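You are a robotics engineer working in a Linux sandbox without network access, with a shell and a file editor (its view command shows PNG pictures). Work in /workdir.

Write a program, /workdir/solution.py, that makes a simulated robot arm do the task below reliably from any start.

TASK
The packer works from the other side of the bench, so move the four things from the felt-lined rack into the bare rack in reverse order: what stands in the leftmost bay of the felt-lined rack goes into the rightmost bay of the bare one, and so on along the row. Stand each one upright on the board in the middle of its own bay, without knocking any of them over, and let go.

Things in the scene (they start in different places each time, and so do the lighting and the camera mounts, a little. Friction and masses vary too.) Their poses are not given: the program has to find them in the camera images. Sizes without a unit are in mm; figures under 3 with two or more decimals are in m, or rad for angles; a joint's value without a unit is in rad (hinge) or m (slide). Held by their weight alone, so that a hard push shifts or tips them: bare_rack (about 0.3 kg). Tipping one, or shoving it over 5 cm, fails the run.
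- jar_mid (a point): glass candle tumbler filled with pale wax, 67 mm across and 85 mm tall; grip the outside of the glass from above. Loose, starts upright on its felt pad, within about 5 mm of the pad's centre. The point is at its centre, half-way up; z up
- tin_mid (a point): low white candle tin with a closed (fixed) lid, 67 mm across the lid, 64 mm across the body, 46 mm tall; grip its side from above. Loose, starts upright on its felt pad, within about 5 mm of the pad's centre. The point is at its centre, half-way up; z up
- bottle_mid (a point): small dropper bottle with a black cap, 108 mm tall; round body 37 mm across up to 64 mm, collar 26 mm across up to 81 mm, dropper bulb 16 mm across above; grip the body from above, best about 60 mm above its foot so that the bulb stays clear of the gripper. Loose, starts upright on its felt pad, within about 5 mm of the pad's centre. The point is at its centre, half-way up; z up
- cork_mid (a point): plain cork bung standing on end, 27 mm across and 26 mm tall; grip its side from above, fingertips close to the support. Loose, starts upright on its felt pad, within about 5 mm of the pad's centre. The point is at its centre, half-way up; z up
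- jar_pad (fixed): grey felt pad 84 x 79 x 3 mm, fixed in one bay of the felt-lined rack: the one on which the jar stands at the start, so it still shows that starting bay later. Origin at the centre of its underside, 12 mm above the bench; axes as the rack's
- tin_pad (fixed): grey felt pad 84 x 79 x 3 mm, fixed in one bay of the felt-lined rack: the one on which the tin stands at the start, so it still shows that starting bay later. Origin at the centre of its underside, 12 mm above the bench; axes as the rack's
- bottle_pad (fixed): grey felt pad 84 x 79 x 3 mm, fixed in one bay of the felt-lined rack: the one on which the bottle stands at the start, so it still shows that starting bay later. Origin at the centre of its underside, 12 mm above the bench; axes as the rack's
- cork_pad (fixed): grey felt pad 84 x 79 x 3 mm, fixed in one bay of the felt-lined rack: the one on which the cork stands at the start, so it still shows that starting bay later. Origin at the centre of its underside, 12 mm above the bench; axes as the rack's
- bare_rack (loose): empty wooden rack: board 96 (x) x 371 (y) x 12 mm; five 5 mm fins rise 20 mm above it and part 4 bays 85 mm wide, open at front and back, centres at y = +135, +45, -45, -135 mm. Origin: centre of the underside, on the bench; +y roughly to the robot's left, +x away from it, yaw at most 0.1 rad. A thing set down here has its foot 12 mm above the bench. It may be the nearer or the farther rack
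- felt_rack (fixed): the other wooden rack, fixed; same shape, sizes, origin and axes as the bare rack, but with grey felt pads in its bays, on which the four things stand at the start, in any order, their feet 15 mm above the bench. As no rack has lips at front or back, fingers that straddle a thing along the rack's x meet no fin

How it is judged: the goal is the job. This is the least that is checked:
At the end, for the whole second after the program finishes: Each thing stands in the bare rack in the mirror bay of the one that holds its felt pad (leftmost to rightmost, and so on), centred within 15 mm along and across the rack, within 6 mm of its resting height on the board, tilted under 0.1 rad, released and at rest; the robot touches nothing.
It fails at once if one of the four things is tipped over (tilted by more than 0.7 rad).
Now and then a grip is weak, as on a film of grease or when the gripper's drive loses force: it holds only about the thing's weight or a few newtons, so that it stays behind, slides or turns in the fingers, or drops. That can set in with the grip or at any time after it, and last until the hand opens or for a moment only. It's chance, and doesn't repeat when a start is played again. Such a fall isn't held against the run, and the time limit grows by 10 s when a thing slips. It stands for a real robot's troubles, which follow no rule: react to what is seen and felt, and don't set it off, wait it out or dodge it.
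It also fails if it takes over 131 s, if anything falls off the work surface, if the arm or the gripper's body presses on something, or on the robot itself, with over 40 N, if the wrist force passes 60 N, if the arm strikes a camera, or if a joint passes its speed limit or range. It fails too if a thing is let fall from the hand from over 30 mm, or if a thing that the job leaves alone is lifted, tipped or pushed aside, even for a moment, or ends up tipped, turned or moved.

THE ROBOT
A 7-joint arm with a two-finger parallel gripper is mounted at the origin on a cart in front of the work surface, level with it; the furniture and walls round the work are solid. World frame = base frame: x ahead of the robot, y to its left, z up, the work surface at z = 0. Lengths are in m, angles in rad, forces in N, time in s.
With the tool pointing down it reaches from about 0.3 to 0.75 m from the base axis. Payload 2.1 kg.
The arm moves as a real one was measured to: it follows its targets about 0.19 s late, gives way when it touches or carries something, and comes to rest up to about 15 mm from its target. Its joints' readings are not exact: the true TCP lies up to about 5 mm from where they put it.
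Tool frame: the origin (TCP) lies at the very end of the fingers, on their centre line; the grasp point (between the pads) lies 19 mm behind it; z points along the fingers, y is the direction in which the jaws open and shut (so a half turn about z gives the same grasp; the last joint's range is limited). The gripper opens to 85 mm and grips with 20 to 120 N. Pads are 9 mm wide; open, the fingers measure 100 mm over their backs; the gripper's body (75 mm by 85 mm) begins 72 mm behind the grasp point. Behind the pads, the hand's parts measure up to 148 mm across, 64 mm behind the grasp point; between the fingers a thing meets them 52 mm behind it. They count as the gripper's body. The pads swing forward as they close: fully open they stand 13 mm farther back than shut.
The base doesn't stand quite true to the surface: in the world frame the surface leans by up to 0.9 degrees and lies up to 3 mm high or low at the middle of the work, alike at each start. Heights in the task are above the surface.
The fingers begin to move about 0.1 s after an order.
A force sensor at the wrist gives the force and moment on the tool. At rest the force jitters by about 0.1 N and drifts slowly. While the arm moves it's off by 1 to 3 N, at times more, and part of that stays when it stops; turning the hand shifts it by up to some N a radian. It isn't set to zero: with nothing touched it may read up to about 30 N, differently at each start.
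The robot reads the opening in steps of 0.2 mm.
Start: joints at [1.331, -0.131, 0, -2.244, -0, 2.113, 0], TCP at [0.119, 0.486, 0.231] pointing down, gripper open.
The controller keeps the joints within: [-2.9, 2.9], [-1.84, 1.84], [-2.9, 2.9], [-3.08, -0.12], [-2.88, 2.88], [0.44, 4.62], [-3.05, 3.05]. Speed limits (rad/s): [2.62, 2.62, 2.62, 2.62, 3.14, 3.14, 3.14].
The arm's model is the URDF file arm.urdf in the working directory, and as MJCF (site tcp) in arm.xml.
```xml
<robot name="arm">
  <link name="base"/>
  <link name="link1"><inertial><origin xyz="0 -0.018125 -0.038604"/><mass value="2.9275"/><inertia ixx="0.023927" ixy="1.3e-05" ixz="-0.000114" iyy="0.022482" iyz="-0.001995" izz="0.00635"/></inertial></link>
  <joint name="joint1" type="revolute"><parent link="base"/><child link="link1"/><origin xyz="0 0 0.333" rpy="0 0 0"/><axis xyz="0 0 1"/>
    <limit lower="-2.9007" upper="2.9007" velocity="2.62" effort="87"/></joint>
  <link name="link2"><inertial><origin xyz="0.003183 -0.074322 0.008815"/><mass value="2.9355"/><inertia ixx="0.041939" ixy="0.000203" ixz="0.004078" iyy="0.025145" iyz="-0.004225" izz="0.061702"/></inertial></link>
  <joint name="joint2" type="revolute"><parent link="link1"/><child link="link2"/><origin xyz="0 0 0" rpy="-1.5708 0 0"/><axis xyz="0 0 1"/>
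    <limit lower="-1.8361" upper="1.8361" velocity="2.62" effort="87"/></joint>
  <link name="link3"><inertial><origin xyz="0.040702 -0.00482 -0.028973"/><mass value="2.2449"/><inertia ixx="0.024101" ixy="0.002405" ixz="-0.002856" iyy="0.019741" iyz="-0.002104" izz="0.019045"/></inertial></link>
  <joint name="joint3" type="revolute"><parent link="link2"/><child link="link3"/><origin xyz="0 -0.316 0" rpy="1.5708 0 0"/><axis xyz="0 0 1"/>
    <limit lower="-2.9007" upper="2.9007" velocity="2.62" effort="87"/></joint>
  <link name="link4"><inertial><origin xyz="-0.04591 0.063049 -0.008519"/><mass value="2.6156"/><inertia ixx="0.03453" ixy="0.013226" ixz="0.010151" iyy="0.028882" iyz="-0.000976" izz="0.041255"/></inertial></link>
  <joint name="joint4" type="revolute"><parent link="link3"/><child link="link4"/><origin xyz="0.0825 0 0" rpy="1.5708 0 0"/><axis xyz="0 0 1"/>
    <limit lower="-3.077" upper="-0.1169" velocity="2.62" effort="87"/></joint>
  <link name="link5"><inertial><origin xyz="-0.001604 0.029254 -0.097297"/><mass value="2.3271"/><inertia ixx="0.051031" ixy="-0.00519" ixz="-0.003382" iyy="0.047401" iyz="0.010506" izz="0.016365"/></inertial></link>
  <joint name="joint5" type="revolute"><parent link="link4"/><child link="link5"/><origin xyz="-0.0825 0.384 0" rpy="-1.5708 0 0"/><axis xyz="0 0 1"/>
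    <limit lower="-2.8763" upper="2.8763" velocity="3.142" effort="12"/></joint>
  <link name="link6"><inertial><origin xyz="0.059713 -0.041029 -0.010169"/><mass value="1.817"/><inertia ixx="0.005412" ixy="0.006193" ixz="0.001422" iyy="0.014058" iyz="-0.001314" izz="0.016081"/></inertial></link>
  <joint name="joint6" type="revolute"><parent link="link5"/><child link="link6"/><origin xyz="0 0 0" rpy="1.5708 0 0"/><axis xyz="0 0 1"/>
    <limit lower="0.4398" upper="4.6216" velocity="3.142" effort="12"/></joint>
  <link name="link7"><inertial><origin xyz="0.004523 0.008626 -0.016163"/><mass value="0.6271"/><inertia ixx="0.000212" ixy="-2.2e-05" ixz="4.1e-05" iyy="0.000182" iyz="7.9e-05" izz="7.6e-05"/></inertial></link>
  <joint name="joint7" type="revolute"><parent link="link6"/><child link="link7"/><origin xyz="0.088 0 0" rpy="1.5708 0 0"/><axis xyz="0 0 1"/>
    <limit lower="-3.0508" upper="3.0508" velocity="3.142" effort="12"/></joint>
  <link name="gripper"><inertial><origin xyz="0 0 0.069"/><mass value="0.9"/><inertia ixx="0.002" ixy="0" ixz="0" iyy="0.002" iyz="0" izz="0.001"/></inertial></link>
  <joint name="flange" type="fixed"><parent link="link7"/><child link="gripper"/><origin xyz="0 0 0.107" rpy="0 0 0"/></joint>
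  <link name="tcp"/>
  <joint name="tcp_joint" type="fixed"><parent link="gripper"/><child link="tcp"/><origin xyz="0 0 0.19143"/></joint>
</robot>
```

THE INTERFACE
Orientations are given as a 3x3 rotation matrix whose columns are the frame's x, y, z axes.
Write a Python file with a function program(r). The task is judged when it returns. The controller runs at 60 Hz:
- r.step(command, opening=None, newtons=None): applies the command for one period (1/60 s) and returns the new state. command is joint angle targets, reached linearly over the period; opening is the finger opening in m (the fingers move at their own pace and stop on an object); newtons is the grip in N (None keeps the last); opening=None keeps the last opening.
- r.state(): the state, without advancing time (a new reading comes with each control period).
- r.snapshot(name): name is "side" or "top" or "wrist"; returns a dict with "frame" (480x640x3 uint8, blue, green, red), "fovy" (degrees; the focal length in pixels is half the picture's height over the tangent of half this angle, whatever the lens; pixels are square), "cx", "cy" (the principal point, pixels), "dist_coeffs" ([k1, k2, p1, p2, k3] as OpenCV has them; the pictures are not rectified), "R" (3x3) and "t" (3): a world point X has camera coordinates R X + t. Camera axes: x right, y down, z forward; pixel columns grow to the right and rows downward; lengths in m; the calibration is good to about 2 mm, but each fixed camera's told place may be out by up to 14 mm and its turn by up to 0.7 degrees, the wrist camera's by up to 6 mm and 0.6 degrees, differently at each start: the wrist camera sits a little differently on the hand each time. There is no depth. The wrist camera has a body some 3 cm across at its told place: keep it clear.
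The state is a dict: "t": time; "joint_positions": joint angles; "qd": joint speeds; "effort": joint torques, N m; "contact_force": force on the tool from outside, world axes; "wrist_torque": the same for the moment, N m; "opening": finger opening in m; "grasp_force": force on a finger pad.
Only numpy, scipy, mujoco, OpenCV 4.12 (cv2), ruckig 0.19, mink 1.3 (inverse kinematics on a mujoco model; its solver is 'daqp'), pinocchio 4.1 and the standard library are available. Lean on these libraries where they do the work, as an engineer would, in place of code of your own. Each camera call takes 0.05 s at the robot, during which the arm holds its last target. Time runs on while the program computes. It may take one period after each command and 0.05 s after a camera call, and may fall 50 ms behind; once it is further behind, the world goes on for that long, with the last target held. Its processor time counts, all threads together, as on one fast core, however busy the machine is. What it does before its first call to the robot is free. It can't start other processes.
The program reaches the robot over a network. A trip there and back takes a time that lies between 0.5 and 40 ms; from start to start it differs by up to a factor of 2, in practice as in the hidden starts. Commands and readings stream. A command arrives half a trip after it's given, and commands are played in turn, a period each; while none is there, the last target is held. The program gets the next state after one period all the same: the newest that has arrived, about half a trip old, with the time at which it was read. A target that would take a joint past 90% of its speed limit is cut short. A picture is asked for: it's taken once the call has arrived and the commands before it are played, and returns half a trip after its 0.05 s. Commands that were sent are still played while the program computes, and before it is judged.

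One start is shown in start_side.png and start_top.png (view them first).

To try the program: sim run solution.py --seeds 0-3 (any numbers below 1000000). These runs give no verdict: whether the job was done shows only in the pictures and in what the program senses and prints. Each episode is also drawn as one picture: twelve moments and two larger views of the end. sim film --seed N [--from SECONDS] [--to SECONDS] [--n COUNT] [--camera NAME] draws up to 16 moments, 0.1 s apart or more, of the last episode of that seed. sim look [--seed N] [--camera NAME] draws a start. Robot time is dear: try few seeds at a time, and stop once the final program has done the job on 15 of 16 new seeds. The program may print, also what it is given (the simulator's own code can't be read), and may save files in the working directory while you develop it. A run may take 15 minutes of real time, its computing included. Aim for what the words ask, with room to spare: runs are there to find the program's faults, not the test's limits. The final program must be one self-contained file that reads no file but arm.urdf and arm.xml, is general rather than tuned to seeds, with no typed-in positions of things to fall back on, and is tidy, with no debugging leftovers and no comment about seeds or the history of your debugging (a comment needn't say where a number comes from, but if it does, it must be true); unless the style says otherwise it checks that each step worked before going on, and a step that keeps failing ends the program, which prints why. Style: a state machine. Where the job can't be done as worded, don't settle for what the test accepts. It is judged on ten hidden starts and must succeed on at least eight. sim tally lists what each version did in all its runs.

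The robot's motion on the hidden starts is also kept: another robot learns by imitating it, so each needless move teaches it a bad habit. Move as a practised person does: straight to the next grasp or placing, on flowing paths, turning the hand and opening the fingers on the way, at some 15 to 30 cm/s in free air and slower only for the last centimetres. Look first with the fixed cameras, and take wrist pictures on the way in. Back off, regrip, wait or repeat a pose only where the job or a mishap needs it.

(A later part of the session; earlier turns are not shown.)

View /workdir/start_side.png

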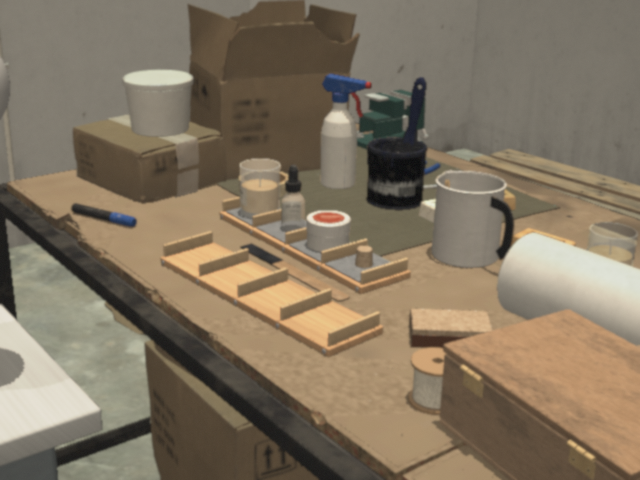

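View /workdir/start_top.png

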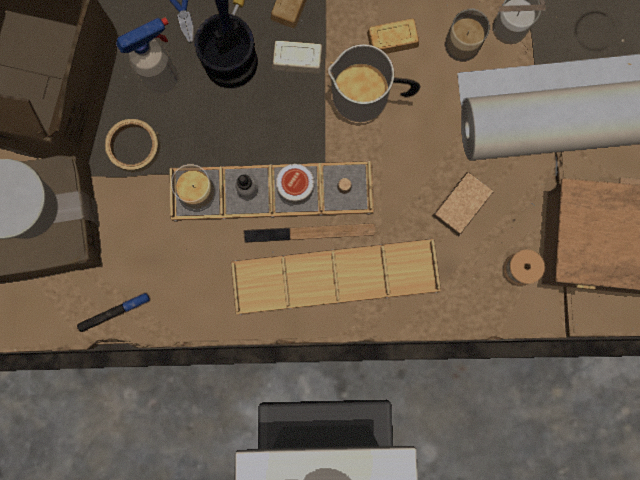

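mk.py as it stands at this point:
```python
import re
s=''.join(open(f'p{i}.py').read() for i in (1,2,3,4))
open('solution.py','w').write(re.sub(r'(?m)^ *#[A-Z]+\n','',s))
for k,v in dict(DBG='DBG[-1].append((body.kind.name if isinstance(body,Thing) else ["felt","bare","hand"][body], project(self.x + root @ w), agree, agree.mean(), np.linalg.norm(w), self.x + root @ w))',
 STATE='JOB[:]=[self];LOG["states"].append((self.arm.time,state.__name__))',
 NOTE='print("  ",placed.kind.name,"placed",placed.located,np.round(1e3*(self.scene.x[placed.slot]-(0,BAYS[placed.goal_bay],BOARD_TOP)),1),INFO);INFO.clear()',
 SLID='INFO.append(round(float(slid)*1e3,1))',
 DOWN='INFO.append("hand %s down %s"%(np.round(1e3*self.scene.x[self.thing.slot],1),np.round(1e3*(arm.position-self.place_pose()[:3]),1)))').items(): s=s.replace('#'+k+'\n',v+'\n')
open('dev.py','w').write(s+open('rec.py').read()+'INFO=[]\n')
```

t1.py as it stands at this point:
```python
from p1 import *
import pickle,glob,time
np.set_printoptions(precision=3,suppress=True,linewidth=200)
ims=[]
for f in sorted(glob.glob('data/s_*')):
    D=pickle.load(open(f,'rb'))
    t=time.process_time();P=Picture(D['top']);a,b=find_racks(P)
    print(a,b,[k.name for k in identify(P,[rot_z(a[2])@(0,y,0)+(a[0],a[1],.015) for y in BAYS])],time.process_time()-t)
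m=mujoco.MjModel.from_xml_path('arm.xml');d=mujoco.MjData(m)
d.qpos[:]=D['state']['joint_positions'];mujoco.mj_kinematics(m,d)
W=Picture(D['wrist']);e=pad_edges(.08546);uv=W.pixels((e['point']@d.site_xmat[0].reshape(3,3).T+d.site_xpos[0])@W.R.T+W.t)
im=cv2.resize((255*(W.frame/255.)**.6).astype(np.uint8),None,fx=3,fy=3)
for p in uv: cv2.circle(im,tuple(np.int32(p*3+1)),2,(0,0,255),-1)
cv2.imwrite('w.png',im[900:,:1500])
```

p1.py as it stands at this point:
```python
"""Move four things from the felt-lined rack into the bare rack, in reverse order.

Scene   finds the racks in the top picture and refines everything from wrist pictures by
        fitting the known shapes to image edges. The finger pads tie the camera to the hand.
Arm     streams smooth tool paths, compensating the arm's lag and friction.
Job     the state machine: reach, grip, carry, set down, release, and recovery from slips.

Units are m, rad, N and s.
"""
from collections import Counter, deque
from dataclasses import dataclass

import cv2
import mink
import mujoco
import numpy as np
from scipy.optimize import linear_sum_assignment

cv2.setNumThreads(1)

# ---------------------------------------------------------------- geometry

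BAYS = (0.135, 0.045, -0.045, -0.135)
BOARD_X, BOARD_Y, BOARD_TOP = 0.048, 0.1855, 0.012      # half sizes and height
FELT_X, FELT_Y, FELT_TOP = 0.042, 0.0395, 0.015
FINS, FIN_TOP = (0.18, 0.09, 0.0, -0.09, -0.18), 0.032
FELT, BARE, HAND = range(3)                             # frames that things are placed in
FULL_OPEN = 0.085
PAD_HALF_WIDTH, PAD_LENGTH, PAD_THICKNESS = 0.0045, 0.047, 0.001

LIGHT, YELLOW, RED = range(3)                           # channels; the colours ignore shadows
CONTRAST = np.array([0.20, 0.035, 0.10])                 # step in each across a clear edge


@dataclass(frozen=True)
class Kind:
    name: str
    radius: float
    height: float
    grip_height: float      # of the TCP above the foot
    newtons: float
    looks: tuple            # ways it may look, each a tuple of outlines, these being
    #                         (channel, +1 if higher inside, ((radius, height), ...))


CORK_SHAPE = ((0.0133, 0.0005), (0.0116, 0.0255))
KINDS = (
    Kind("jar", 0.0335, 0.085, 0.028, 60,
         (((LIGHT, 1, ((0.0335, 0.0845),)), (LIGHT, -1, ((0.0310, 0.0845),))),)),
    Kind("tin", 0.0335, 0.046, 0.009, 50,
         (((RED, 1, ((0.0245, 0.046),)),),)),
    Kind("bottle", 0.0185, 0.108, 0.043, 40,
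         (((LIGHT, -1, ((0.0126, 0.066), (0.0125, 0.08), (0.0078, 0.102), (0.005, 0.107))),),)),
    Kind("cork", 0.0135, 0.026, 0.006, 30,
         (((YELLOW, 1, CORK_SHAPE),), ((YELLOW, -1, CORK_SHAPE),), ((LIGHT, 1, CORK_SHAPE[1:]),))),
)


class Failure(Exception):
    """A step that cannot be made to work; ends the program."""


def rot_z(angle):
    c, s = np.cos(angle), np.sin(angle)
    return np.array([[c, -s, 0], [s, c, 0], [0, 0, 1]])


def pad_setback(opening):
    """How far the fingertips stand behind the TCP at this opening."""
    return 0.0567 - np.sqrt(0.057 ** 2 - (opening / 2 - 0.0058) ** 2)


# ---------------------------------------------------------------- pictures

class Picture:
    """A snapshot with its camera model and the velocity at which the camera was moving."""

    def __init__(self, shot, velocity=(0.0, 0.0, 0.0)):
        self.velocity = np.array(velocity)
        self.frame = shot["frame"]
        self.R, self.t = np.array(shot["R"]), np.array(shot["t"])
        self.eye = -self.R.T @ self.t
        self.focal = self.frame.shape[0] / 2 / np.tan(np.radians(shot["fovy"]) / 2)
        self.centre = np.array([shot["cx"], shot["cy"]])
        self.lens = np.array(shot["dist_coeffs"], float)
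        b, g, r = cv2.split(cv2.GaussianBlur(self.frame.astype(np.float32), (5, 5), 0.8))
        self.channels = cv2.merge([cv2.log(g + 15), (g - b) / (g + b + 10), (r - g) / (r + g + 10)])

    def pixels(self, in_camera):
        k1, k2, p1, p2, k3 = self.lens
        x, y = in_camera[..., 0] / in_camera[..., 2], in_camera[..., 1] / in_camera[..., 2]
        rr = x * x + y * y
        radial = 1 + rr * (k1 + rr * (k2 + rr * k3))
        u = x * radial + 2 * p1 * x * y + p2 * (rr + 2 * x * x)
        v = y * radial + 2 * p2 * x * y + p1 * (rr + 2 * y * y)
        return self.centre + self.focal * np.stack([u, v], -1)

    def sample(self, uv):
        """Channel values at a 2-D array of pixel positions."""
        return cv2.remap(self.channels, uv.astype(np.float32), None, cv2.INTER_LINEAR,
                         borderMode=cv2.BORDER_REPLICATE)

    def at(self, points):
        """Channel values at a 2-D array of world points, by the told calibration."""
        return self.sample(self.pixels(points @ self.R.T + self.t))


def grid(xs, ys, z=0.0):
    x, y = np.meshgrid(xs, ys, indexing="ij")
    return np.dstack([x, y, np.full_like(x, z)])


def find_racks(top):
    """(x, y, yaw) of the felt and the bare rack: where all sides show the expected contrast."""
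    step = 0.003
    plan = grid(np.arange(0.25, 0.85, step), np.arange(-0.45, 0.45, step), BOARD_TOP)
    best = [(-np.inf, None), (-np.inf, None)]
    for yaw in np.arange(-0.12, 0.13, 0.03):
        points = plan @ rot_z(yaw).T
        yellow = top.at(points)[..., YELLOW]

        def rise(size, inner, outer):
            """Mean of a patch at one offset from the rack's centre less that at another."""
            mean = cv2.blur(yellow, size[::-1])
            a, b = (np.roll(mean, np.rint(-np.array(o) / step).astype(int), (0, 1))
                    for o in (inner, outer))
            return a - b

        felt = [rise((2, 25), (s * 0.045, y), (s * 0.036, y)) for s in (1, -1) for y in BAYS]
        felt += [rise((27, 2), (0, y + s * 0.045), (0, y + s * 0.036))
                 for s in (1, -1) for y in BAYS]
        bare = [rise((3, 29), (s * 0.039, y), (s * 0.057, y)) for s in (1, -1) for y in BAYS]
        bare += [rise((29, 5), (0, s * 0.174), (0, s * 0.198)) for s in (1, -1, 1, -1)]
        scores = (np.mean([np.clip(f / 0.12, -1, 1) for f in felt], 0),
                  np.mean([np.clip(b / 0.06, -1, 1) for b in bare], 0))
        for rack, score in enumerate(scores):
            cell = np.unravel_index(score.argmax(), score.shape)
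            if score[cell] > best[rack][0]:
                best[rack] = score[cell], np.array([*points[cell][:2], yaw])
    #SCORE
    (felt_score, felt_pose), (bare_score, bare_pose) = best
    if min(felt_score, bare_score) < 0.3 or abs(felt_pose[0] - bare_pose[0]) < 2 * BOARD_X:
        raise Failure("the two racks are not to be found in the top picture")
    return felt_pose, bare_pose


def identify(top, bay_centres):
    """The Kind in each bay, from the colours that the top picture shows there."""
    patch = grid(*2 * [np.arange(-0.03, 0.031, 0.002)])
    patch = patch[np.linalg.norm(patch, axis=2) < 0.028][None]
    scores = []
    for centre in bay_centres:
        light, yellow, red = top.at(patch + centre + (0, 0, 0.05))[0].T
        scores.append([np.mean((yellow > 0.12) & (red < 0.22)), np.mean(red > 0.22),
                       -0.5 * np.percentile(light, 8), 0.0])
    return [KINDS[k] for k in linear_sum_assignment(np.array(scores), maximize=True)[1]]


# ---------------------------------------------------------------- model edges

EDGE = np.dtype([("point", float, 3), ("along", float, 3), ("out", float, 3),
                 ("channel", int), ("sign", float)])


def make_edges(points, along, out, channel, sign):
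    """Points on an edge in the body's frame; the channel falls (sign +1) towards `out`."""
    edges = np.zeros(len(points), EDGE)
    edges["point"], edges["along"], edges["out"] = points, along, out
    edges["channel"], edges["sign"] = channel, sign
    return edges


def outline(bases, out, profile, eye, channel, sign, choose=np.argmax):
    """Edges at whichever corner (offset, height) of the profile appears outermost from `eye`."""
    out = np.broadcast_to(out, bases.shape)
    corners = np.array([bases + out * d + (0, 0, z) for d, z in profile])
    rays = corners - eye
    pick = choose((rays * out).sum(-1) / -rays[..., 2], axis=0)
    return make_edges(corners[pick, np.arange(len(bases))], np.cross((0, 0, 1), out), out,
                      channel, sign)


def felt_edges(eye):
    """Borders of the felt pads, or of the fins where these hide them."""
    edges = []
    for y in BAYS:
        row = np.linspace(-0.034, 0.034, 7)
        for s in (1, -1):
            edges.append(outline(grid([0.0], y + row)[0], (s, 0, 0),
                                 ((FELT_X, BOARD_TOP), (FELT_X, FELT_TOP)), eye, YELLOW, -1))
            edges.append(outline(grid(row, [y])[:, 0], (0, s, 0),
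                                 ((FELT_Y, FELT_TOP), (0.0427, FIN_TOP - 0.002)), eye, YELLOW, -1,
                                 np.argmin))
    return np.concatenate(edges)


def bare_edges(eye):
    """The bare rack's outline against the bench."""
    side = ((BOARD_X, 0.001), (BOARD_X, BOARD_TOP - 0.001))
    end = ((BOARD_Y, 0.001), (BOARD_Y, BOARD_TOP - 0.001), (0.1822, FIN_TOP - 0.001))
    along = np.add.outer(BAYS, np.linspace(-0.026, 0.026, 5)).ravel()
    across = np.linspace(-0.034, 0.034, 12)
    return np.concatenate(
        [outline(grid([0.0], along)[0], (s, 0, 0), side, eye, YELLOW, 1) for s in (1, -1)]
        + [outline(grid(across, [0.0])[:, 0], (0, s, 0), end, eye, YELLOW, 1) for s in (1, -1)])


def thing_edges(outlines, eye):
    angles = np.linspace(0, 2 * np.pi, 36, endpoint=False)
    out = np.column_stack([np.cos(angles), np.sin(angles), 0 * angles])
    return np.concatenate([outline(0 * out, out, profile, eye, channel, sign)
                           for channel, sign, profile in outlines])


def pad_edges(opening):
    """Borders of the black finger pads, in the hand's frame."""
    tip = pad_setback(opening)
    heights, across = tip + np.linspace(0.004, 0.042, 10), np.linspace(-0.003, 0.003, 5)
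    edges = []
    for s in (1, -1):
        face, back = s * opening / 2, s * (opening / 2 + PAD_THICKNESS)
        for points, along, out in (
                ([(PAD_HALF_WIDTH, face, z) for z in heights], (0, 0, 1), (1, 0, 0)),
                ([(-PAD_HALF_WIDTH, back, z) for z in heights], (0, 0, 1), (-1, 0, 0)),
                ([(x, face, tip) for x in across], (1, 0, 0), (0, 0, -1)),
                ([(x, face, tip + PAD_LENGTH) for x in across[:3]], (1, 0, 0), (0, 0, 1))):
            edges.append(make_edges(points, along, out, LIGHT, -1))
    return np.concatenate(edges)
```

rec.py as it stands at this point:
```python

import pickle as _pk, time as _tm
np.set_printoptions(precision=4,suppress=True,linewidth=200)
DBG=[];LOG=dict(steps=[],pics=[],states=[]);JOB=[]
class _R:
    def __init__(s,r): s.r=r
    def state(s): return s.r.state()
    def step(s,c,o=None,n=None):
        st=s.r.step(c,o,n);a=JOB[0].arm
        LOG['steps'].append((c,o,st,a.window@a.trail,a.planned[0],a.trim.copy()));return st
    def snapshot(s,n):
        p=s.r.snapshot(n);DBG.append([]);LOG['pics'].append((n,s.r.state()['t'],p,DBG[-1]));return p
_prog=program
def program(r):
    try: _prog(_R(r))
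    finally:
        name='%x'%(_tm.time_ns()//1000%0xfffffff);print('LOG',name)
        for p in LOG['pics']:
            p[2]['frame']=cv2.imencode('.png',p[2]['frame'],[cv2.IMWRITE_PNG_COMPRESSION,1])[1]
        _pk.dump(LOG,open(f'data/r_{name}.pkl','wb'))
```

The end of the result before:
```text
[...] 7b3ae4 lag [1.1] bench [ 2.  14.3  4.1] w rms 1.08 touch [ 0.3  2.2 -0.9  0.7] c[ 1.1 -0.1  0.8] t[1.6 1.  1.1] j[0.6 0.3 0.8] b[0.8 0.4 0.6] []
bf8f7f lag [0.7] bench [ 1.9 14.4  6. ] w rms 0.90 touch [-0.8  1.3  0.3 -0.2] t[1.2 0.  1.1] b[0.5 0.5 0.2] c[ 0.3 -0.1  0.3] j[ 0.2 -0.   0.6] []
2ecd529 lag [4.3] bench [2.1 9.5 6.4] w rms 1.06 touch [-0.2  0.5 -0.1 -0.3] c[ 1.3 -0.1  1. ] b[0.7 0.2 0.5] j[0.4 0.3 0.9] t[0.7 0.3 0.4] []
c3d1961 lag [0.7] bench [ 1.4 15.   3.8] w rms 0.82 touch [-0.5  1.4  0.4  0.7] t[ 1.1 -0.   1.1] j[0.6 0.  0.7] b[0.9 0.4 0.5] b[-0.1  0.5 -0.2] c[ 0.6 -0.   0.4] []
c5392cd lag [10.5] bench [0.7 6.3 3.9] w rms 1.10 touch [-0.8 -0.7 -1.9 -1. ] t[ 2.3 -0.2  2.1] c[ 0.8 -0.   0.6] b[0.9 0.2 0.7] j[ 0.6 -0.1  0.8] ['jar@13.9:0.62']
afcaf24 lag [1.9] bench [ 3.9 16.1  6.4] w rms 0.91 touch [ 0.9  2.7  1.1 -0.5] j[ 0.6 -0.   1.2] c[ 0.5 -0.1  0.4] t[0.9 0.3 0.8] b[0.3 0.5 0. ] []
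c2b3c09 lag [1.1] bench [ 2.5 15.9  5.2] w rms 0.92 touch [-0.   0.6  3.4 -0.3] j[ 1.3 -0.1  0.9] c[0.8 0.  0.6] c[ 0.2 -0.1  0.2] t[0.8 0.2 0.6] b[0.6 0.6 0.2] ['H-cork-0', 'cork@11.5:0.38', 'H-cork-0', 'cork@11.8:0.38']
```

```bash
cd /workdir; python - <<'E'
s=open('p1.py').read()
s=s.replace('''        scores.append([np.mean((yellow > 0.12) & (red < 0.22)), np.mean(red > 0.22),
                       -0.5 * np.percentile(light, 8), 0.0])
''','''        wax, label = np.mean((yellow > 0.12) & (red < 0.22)), np.mean(red > 0.22)
        black_cap, cork = -np.percentile(light, 8), min(np.percentile(yellow, 92), 0.12)
        scores.append([2 * wax, 3 * label, 0.5 * black_cap, 4 * cork])
''')
open('p1.py','w').write(s)
s=open('rec.py').read()
s=s.replace('''        st=s.r.step(c,o,n);a=JOB[0].arm
''','''        a=JOB[0].arm;t0,nm=LOG['states'][-1];k=4-len(JOB[0].queue)
        if nm=='carry' and k in INJ and a.time>t0+INJ[k][0]:
            s.fake=(a.time+INJ.pop(k)[1],a.state['opening'],a.state['grasp_force']);print('INJECT',a.time)
        if s.fake and (a.time>s.fake[0] or o>0): s.fake=None
        st=s.r.step(c,s.fake[1]+.006 if s.fake else o,n)
        if s.fake: st=dict(st,opening=s.fake[1],grasp_force=s.fake[2])
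''').replace("s.r=r\n","s.r=r;s.fake=None\n").replace("DBG=[];","INJ={}\nDBG=[];")
open('rec.py','w').write(s)
E
python mk.py; python t1.py | cut -c45-90
sed 's/^INJ={}/INJ={0:(0,9),1:(0,9),2:(0,9),3:(0,9)}/' dev.py > inj1.py
sed 's/^INJ={}/INJ={0:(1.0,9),1:(1.3,.3),2:(.9,9),3:(.8,.3)}/' dev.py > inj2.py
sim run inj1.py --seeds 20; sim run inj2.py --seeds 21-22
```

```text
'tin', 'jar', 'cork', 'bottle'] 0.227912864999
] ['tin', 'bottle', 'cork', 'jar'] 0.163657445
r', 'tin', 'cork', 'bottle'] 0.154259786999999
'jar', 'cork', 'tin', 'bottle'] 0.164347432999
] ['cork', 'tin', 'bottle', 'jar'] 0.162186182
] ['bottle', 'cork', 'tin', 'jar'] 0.146590623
rk', 'jar', 'bottle', 'tin'] 0.144491139999999
'tin', 'cork', 'jar', 'bottle'] 0.148041235999
] ['cork', 'jar', 'tin', 'bottle'] 0.163227489
'jar', 'bottle', 'cork', 'tin'] 0.150974937999
'tin', 'bottle', 'cork', 'jar'] 0.133727341000
'tin', 'bottle', 'jar', 'cork'] 0.152108696
] ['jar', 'tin', 'bottle', 'cork'] 0.189406160
] ['jar', 'tin', 'bottle', 'cork'] 0.157637696
seed 20: ran (41.1 s, 1.38 s of it while the program computed)
  peaks (forces smoothed over 0.04 s; joint_speed as a share of its limit): {'wrist_N': 16.52, 'joint_speed': 0.38}
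  printed:
    felt rack, left to right: bottle, jar, tin, cork
    INJECT 4.2333
    4.6 s, bottle: it slid 9 mm in the fingers
    7.6 s, bottle: the grip went weak
       bottle placed True [ 2.3  1.3 -0.1] [8.6, 0.1, 0.2, 0.3, 0.5, 0.4, 'hand [  0.2   0.4 -42.9] down [-0.4  0.7 -0.5]']
    INJECT 14.0167
    14.4 s, cork: it slid 10 mm in the fingers
       cork placed True [ 1.  -2.3 -0.4] [9.8, 0.0, 0.3, 0.3, 0.3, 1.0, 'hand [-0.2 -0.  -5.7] down [-0.4  0.1 -0.6]']
    INJECT 23.5167
    23.9 s, jar: it slid 9 mm in the fingers
       jar placed True [ 1.9  0.8 -0.2] [9.5, 0.2, 0.0, 0.4, 0.2, 'hand [ -0.3  -0.3 -29.3] down [-0.2  0.7 -0.7]']
    INJECT 31.7
    32.1 s, tin: it slid 10 mm in the fingers
       tin placed True [ 2.1 -0.7 -0.2] [10.2, -0.2, -0.2, -0.3, -0.3, 'hand [-0.5 -0.  -8.7] down [-1.1 -0.3 -0.5]']
    done: each thing was seen standing in its mirror bay
    LOG 52243e5
seed 20 drawn, picture: /workdir/pics/film_30_20.png
1 run
seed 21: ran (28.7 s, 2.23 s of it while the program computed)
  peaks (forces smoothed over 0.04 s; joint_speed as a share of its limit): {'wrist_N': 9.12, 'joint_speed': 0.35}
  printed:
    felt rack, left to right: jar, bottle, tin, cork
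    INJECT 5.225
    7.0 s, jar: no touch on the board was felt
       jar placed True [ 1.9  1.5 -0.2] [-0.4, -0.0, 2.5, 2.5, 'hand [  1.2   1.  -30.6] down [-0.  -0.2 -9.3]', -0.3, -0.2, -0.2, 'hand [ -0.3  -0.2 -28.3] down [-0.2  1.2 -0.2]']
    INJECT 18.9417
    19.4 s, cork: it is slipping out of the fingers
    stopped: the cork is not seen standing; it may have fallen over
    LOG d316b4a
seed 22: ran (16.02 s, 1.27 s of it while the program computed)
  peaks (forces smoothed over 0.04 s; joint_speed as a share of its limit): {'wrist_N': 6.21, 'joint_speed': 0.41}
  printed:
    felt rack, left to right: cork, tin, jar, bottle
    INJECT 5.5167
       cork placed False [-0.  0.  0.] [-0.4, -0.4, -0.7, -0.7, -0.7, -0.7, -0.7, 'hand [ 1.8  0.3 -4.3] down [-0.   0.1 -3.3]']
    8.3 s, cork: not seen in the middle of its bay
    stopped: the cork is not seen standing; it may have fallen over
    LOG aaec486
seed 21 drawn, picture: /workdir/pics/film_32_21.png
seed 22 drawn, picture: /workdir/pics/film_32_22.png
2 run
```

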